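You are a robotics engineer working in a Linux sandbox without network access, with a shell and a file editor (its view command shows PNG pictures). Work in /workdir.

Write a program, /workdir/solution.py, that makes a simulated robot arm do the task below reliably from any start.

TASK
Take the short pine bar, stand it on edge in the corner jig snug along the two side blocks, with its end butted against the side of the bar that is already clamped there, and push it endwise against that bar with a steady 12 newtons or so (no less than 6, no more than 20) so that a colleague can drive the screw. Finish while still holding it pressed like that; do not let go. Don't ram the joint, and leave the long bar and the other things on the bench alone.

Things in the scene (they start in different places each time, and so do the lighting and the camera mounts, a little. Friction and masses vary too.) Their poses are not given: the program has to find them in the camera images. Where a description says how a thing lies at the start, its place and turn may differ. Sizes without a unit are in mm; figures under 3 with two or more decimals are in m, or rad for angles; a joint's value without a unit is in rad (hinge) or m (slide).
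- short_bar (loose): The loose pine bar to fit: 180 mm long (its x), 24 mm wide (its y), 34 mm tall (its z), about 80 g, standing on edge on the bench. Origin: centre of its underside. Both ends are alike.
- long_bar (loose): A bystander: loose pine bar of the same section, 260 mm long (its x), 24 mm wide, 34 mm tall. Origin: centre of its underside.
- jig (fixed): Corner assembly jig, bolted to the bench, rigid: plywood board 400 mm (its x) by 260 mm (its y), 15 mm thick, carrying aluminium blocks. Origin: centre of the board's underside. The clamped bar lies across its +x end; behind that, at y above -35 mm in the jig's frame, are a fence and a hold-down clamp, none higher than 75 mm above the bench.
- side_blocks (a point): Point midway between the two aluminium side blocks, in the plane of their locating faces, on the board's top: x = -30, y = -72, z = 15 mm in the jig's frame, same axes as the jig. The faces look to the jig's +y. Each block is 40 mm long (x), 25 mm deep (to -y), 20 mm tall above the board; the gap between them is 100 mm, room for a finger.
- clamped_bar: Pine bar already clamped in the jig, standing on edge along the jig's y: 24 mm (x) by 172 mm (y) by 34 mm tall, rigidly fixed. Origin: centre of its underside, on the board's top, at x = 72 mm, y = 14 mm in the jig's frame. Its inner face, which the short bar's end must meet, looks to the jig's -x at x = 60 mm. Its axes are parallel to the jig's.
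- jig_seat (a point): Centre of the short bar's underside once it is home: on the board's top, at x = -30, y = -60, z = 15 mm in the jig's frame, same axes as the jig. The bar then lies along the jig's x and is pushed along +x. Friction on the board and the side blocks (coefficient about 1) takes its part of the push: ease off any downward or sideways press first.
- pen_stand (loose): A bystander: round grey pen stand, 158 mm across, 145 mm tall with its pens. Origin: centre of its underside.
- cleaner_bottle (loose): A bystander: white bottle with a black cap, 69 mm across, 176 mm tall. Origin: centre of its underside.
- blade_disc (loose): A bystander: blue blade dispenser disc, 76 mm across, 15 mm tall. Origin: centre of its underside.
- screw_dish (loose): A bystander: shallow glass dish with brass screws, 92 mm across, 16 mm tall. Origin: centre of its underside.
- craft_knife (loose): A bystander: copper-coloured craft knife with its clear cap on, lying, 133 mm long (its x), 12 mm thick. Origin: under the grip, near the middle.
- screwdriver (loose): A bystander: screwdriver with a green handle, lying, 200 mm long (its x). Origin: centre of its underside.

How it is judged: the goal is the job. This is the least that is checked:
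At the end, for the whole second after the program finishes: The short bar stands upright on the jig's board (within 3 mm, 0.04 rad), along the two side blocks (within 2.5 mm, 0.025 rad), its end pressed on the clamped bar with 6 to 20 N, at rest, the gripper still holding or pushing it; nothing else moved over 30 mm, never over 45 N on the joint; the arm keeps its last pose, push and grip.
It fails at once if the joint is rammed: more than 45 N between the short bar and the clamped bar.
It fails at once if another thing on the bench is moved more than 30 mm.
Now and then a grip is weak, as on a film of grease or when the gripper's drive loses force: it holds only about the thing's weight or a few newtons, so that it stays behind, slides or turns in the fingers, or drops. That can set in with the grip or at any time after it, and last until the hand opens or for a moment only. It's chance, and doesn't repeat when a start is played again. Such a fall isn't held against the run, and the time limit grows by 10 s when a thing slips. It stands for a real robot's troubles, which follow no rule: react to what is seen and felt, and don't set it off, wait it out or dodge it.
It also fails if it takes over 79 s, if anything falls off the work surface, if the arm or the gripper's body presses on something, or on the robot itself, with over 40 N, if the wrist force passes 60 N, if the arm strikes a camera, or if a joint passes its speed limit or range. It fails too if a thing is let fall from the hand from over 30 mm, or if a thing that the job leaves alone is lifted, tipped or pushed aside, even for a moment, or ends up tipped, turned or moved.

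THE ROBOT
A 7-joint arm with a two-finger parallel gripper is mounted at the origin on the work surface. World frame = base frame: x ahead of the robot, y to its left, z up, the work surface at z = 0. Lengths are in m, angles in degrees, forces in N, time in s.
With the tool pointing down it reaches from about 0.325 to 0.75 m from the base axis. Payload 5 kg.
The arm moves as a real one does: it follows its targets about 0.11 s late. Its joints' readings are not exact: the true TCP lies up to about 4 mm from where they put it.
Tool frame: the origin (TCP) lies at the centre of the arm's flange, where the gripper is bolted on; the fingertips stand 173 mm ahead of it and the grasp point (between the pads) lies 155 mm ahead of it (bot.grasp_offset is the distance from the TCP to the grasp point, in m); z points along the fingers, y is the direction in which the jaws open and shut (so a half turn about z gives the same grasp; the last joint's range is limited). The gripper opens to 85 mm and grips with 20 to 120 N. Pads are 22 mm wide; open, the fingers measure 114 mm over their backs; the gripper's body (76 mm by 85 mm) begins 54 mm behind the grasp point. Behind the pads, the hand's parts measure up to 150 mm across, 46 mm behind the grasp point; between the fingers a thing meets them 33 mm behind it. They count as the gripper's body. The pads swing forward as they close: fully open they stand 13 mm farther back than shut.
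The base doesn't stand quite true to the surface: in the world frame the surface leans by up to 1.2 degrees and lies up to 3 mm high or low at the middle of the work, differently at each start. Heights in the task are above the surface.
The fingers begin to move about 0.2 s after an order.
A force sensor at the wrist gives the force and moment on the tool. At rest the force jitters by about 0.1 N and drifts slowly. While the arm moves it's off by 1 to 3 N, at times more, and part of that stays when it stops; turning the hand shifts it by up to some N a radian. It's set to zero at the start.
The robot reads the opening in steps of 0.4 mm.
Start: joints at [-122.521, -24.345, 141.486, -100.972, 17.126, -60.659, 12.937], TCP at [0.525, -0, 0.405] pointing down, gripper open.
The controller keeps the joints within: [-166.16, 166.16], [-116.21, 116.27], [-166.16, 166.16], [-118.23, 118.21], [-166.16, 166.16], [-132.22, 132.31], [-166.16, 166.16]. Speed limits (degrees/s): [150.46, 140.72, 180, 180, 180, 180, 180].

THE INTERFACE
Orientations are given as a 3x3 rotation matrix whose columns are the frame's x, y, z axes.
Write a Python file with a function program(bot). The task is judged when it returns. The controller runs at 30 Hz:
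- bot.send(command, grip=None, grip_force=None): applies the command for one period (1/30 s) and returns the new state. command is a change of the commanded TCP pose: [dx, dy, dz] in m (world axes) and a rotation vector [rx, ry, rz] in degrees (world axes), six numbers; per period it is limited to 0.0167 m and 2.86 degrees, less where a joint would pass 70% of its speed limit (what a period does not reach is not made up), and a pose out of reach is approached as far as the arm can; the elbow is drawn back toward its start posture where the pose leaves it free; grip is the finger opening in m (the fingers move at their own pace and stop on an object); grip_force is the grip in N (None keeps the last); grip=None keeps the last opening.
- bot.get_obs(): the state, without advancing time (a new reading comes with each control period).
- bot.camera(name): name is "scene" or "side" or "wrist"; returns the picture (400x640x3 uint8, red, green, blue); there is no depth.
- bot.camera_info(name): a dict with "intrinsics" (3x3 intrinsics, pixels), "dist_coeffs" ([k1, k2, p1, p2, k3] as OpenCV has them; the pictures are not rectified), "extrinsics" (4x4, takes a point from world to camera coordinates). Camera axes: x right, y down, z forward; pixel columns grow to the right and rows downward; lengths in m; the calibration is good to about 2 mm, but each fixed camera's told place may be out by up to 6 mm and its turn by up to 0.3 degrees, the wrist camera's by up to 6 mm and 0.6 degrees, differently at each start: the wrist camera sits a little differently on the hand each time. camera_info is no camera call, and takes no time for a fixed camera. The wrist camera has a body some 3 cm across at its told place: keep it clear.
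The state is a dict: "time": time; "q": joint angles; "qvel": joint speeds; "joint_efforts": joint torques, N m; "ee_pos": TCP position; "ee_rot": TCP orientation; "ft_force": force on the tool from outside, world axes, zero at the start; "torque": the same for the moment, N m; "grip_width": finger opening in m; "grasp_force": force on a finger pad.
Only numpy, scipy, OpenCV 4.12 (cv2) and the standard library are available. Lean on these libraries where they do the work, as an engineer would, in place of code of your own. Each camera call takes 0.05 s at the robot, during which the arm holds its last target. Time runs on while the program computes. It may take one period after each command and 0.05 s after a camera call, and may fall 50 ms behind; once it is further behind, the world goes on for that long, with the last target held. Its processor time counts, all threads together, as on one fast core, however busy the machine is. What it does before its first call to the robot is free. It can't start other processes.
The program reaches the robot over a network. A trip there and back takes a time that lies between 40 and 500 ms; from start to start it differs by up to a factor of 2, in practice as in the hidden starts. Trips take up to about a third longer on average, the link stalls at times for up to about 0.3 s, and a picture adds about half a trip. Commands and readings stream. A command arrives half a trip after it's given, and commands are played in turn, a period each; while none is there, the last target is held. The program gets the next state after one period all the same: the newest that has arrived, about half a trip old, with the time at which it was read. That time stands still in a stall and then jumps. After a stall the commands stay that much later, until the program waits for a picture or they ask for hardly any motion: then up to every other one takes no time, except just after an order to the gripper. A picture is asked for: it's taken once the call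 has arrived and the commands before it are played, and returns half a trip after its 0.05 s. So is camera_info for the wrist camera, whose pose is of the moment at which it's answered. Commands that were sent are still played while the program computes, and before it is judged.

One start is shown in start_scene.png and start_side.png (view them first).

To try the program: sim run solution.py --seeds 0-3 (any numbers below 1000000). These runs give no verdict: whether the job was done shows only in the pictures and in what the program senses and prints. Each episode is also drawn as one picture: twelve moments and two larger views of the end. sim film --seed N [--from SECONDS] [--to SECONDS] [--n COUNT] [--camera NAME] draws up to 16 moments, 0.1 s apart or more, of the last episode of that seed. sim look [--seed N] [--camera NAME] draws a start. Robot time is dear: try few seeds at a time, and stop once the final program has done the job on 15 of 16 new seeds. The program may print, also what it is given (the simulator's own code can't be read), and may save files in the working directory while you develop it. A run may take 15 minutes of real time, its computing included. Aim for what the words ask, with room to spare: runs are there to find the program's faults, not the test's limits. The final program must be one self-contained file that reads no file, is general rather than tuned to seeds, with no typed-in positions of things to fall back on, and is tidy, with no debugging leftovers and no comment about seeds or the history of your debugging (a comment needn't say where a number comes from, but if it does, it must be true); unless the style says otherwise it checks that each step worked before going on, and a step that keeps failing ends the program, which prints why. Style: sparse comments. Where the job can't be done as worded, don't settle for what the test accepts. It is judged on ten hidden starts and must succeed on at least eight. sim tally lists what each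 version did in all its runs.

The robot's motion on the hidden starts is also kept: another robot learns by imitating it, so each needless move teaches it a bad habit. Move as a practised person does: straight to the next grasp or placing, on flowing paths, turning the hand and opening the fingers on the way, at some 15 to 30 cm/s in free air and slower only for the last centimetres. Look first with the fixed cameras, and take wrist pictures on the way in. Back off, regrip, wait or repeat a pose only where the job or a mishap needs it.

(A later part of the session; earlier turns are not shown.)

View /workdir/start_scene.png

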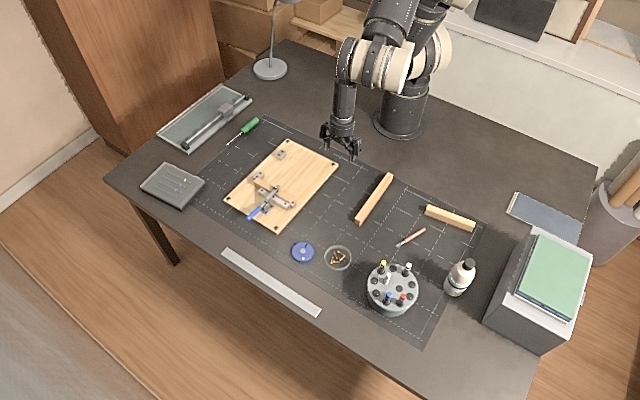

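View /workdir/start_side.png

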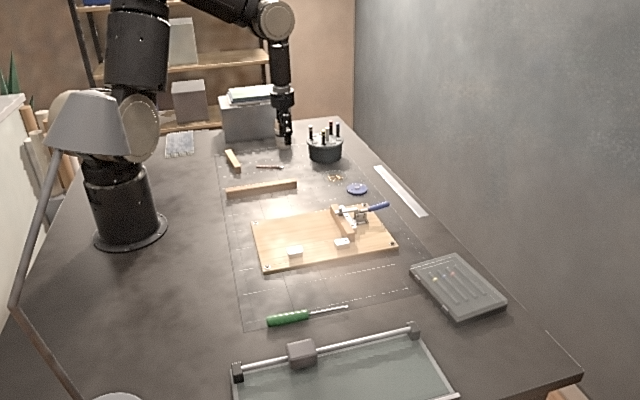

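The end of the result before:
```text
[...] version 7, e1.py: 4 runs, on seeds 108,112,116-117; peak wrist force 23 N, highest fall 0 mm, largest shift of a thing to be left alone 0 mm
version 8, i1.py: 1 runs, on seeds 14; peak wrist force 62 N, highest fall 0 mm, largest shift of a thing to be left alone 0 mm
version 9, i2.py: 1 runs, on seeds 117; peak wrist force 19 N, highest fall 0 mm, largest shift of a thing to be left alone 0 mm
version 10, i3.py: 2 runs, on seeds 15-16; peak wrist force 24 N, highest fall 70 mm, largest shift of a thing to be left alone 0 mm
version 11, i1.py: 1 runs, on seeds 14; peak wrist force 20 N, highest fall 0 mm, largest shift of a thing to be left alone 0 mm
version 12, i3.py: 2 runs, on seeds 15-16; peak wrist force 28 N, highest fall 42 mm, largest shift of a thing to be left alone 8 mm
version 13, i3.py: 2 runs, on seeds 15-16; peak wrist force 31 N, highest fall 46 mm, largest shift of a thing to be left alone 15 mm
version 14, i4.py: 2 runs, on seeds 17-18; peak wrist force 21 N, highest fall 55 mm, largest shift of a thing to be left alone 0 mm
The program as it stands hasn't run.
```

```bash
cd /workdir; cat t1.py | head -50; cat > fv.py <<'E'
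import sys
from t1 import *
k=sys.argv[1]
log,pics,sd,hold=pickle.load(open(f'd/e{k}.pkl','rb'))
print([(i,p[0],p[5]) for i,p in enumerate(pics)])
idx=[int(a) for a in sys.argv[2:]]
ims=[pics[i][1][...,::-1] for i in idx]
while len(ims)%3: ims.append(ims[0]*0)
cv2.imwrite('pics/a.png',np.vstack([np.hstack(ims[i:i+3]) for i in range(0,len(ims),3)]))
E
python fv.py 22891 0; python fv.py 19866 0; python fv.py 42854 0
```

```text
import pickle,cv2,numpy as np,time,sys
from vis import *
np.set_printoptions(precision=1,suppress=True,linewidth=200)
def overlay(sc,v,bodies=('jig','long','bar'),z=1.5,pads=()):
    im=cv2.resize(v.rgb.astype('u1'),None,fx=z,fy=z,interpolation=cv2.INTER_CUBIC)
    def px(u): return tuple(np.round(((u+.5)*z-.5)*16).astype(int).tolist())
    for b in bodies:
        T=sc.to_camera(v,b)
        for i,s in enumerate(sc.solids(v)[b]):
            if i==2: continue
            for p,q,o,t in box_edges(s,inv(T)[:3,3]):
                for u in v.project(T,np.linspace(p,q,25)): cv2.circle(im,px(u),10,(0,255,0) if b!='bar' else (255,0,0),-1,cv2.LINE_AA,4)
    for m in pads:
        for u in m[3]: cv2.circle(im,px(u),12,(255,255,0),-1,cv2.LINE_AA,4)
        for u in v.project(sc.to_camera(v,'hand'),m[2]): cv2.circle(im,px(u),10,(255,0,255),-1,cv2.LINE_AA,4)
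    return im[...,::-1]
if __name__=='__main__':
  out=[]
  for k in range(12):
    D=pickle.load(open(f'd/s{k}.pkl','rb'));o=D['obs']
    t=time.process_time()
    V=[View(n,*D[n],frame(o['ee_pos'],o['ee_rot']),o['grip_width']) for n in Scene.CAMERAS]
    sc=survey(V)
    print(k,round(time.process_time()-t,2),*[f"{n} {sc.x[sc.at[n]]*1000}" for n in ['bench','wrist','scene','side','bloom']])
    print('   pad',sc.residual(sc.pads[0],sc.x).std(),len(sc.pads[0][2]),{a[0][:2]+a[1]:float(round(np.mean(b),1)) for a,b in sc.support.items()})
    out.append(overlay(sc,V[2],pads=sc.pads))
  print(np.sqrt(np.diag(sc.cov))*1000)
  for j in range(3): cv2.imwrite(f'pics/o{j}.png',np.vstack([np.hstack(out[j*4+r*2:j*4+r*2+2]) for r in range(2)]))
[(0, 'scene', ''), (1, 'side', ''), (2, 'wrist', ''), (3, 'wrist', 'find_short_bar'), (4, 'wrist', 'find_again'), (5, 'scene', 'find_again'), (6, 'side', 'find_again'), (7, 'wrist', 'find_again'), (8, 'scene', 'find_again'), (9, 'side', 'find_again'), (10, 'wrist', 'find_again'), (11, 'scene', 'find_again'), (12, 'side', 'find_again'), (13, 'wrist', 'find_again'), (14, 'scene', 'find_again'), (15, 'side', 'find_again'), (16, 'wrist', 'find_again'), (17, 'scene', 'find_again'), (18, 'side', 'find_again'), (19, 'wrist', 'after')]
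[(0, 'scene', ''), (1, 'side', ''), (2, 'wrist', ''), (3, 'wrist', 'find_short_bar'), (4, 'wrist', 'find_again'), (5, 'scene', 'find_again'), (6, 'side', 'find_again'), (7, 'wrist', 'carry'), (8, 'wrist', 'after')]
[(0, 'scene', ''), (1, 'side', ''), (2, 'wrist', ''), (3, 'wrist', 'find_short_bar'), (4, 'wrist', 'find_again'), (5, 'scene', 'find_again'), (6, 'side', 'find_again'), (7, 'wrist', 'find_again'), (8, 'scene', 'find_again'), (9, 'side', 'find_again'), (10, 'wrist', 'find_again'), (11, 'scene', 'find_again'), (12, 'side', 'find_again'), (13, 'wrist', 'find_again'), (14, 'scene', 'find_again'), (15, 'side', 'find_again'), (16, 'wrist', 'find_again'), (17, 'scene', 'find_again'), (18, 'side', 'find_again'), (19, 'wrist', 'after')]
```

```bash
cd /workdir; python fv.py 22891 0 1 3 5 6 4 8 9 7 >/dev/null; cp pics/a.png pics/b.png; python fv.py 42854 5 6 4 8 9 7 11 12 10 >/dev/null
```

View /workdir/pics/b.png

View /workdir/pics/a.png

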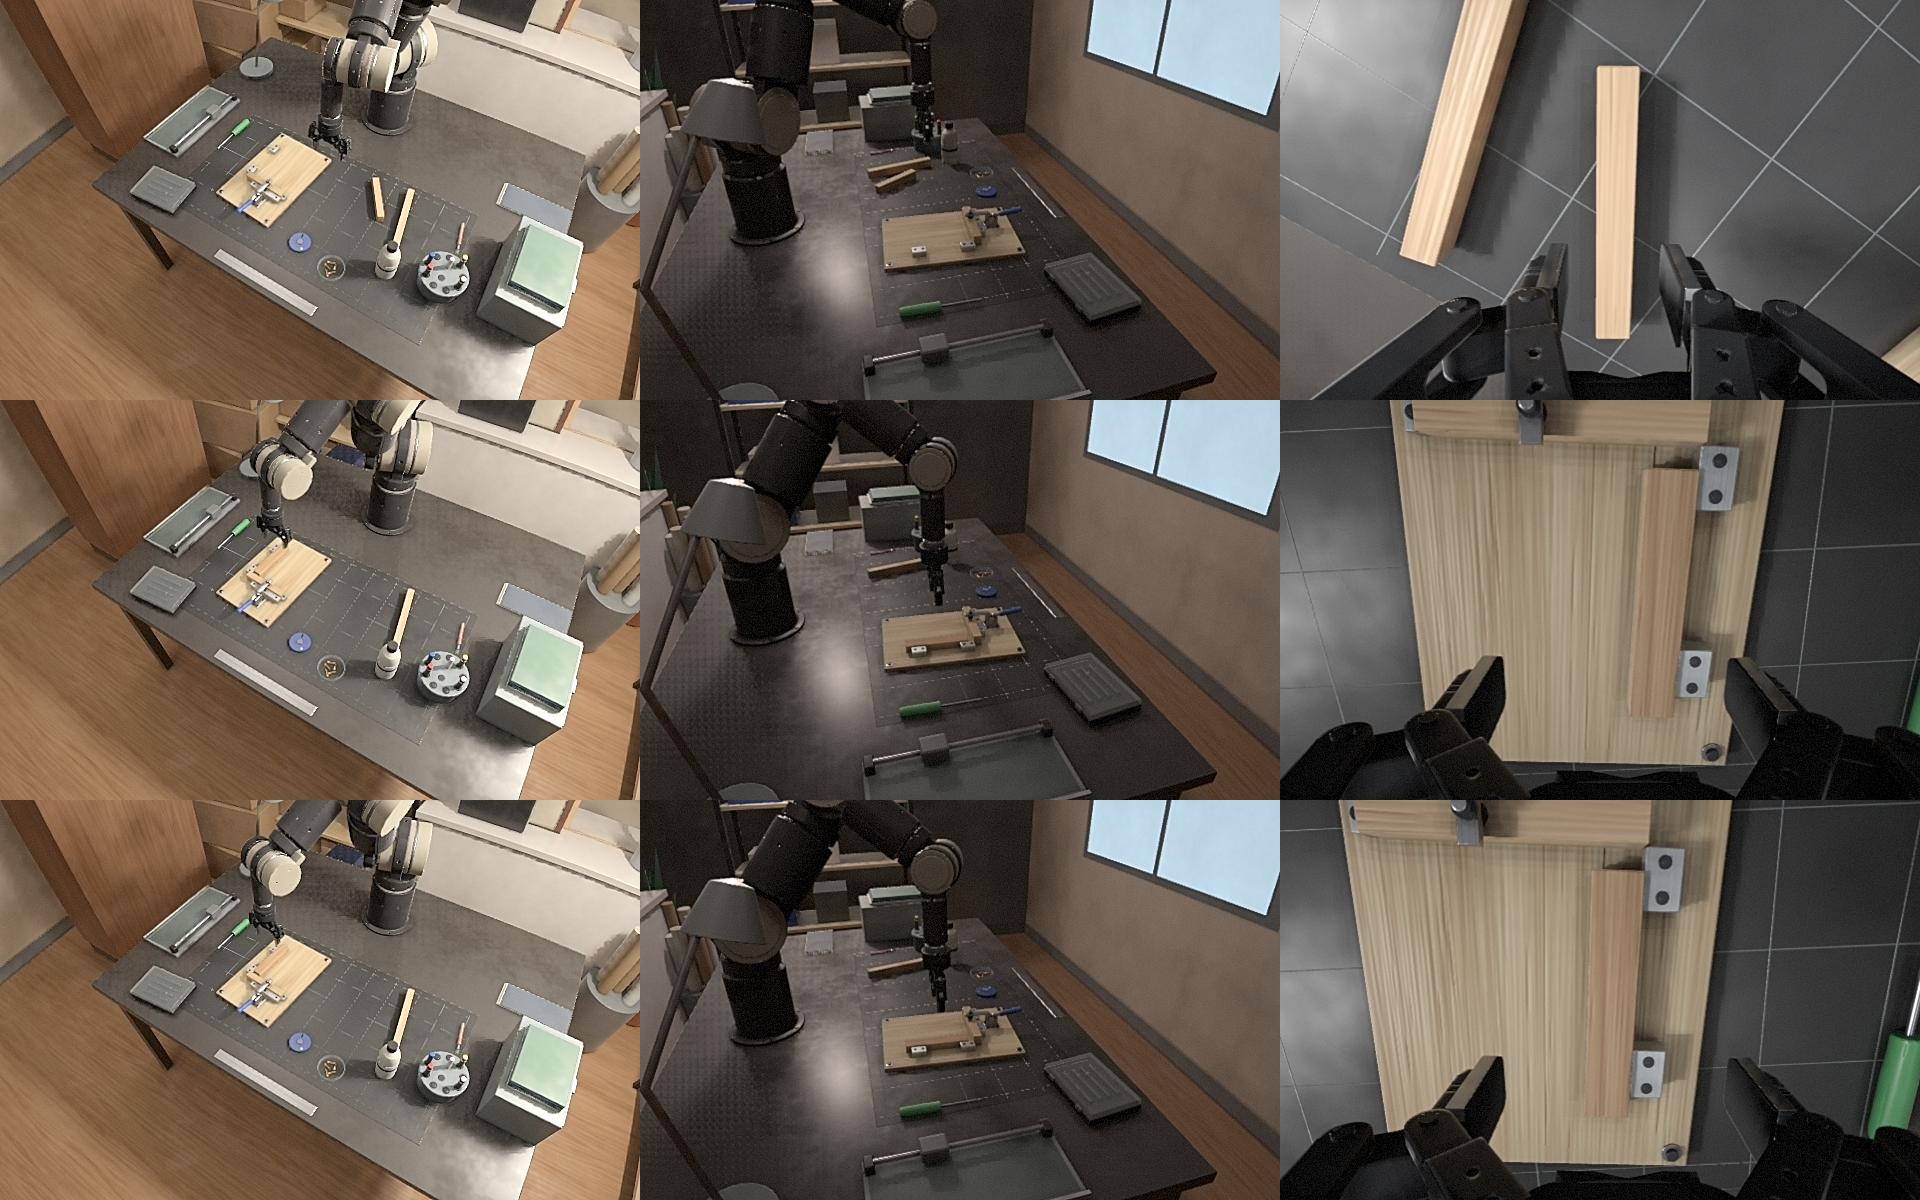

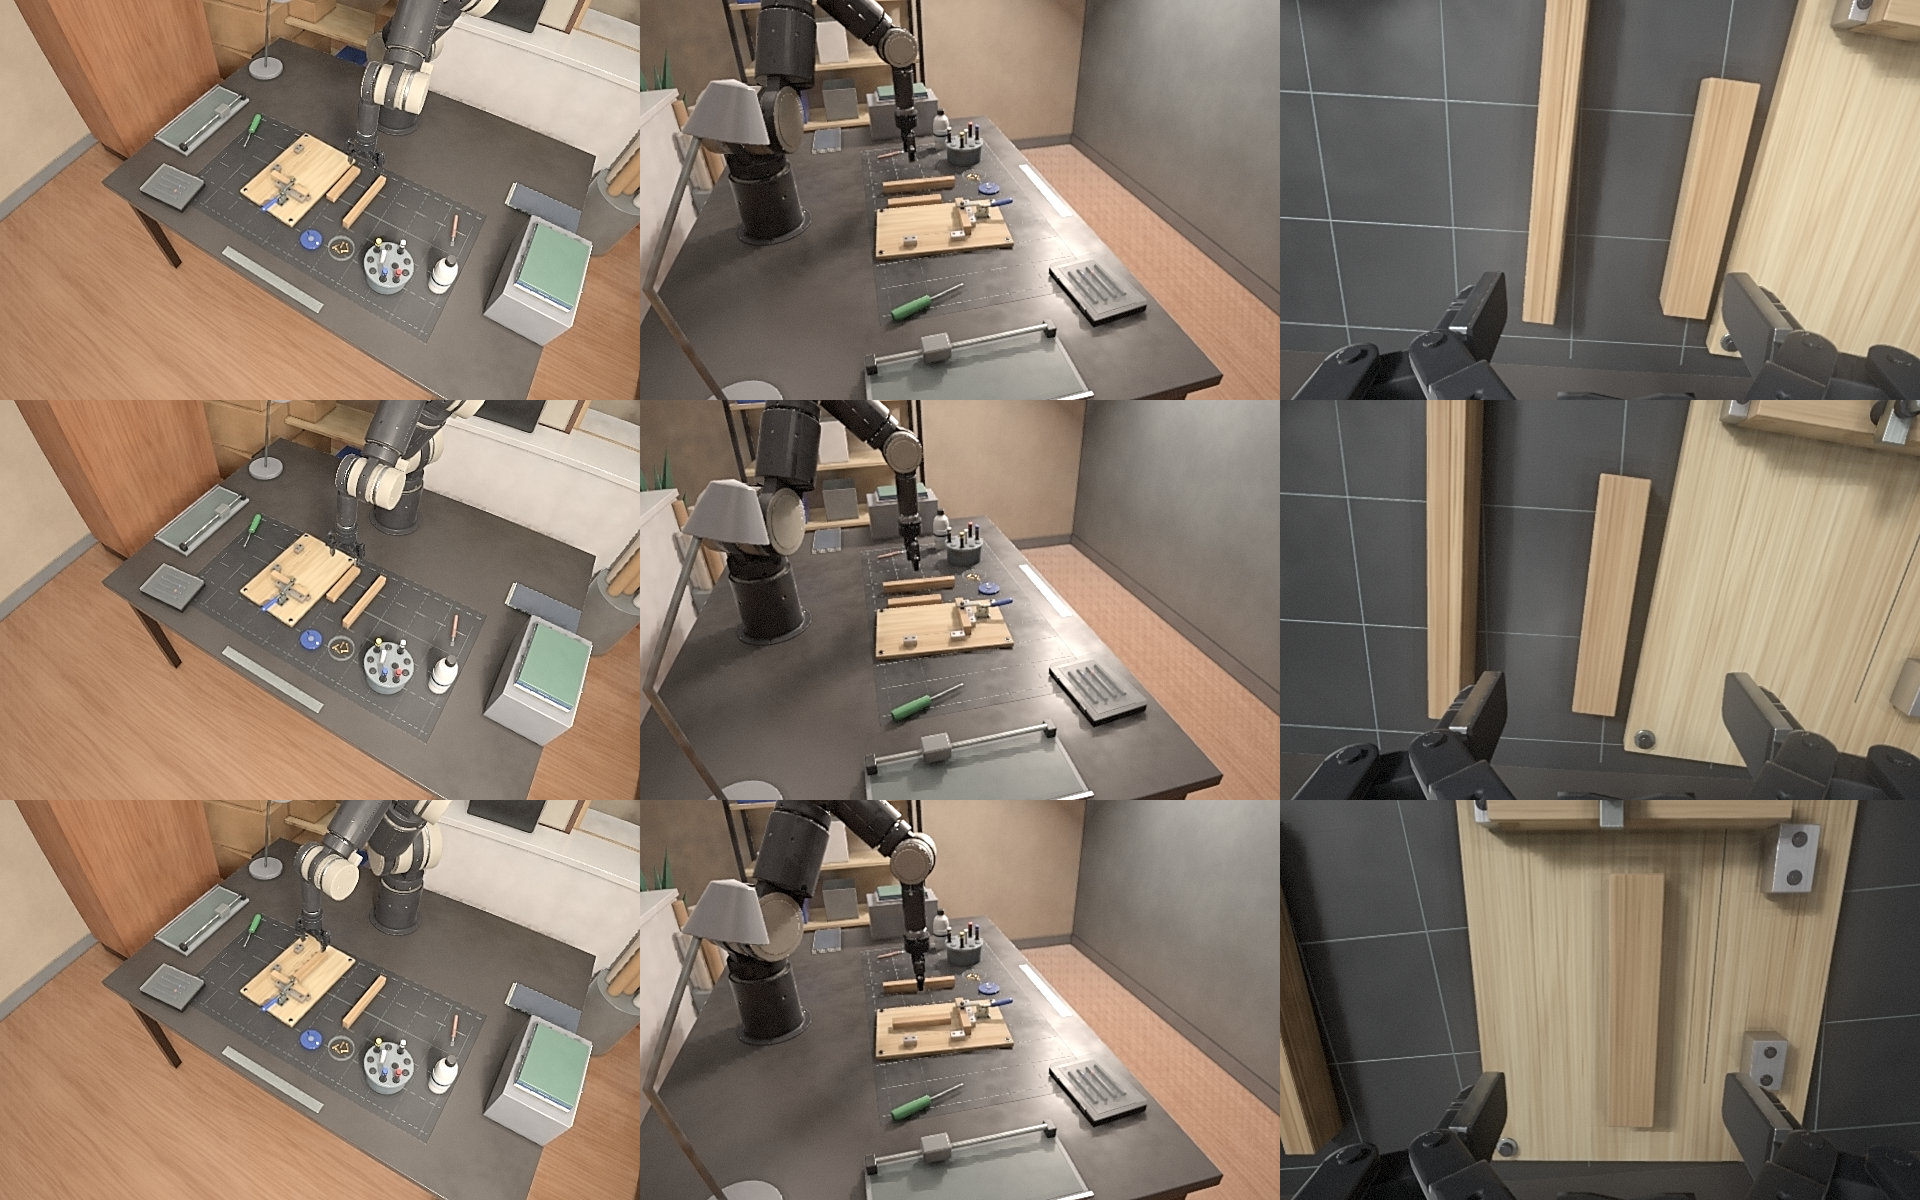

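```bash
cd /workdir; cat > hu.py <<'E'
from t1 import *
ims=[]
for k,i in [(22891,4),(42854,10),(42854,7),(19866,4),(19866,7),(22891,5),(42854,11),(42854,12),(22891,6)]:
    log,pics,sd,hold=pickle.load(open(f'd/e{k}.pkl','rb'))
    im=cv2.GaussianBlur(pics[i][1].astype('f4'),(0,0),1.5 if pics[i][0]=='wrist' else .8)
    r,g,b=im.transpose(2,0,1)
    h=(r-g)/np.maximum(r-b,10)*((r-b)>0.15*r+5)
    ims.append(cv2.applyColorMap(np.clip((h-.2)/.45*255,0,255).astype('u1'),cv2.COLORMAP_TURBO))
cv2.imwrite('pics/a.png',np.vstack([np.hstack(ims[i:i+3]) for i in range(0,len(ims),3)]))
E
python hu.py
```

View /workdir/pics/a.png

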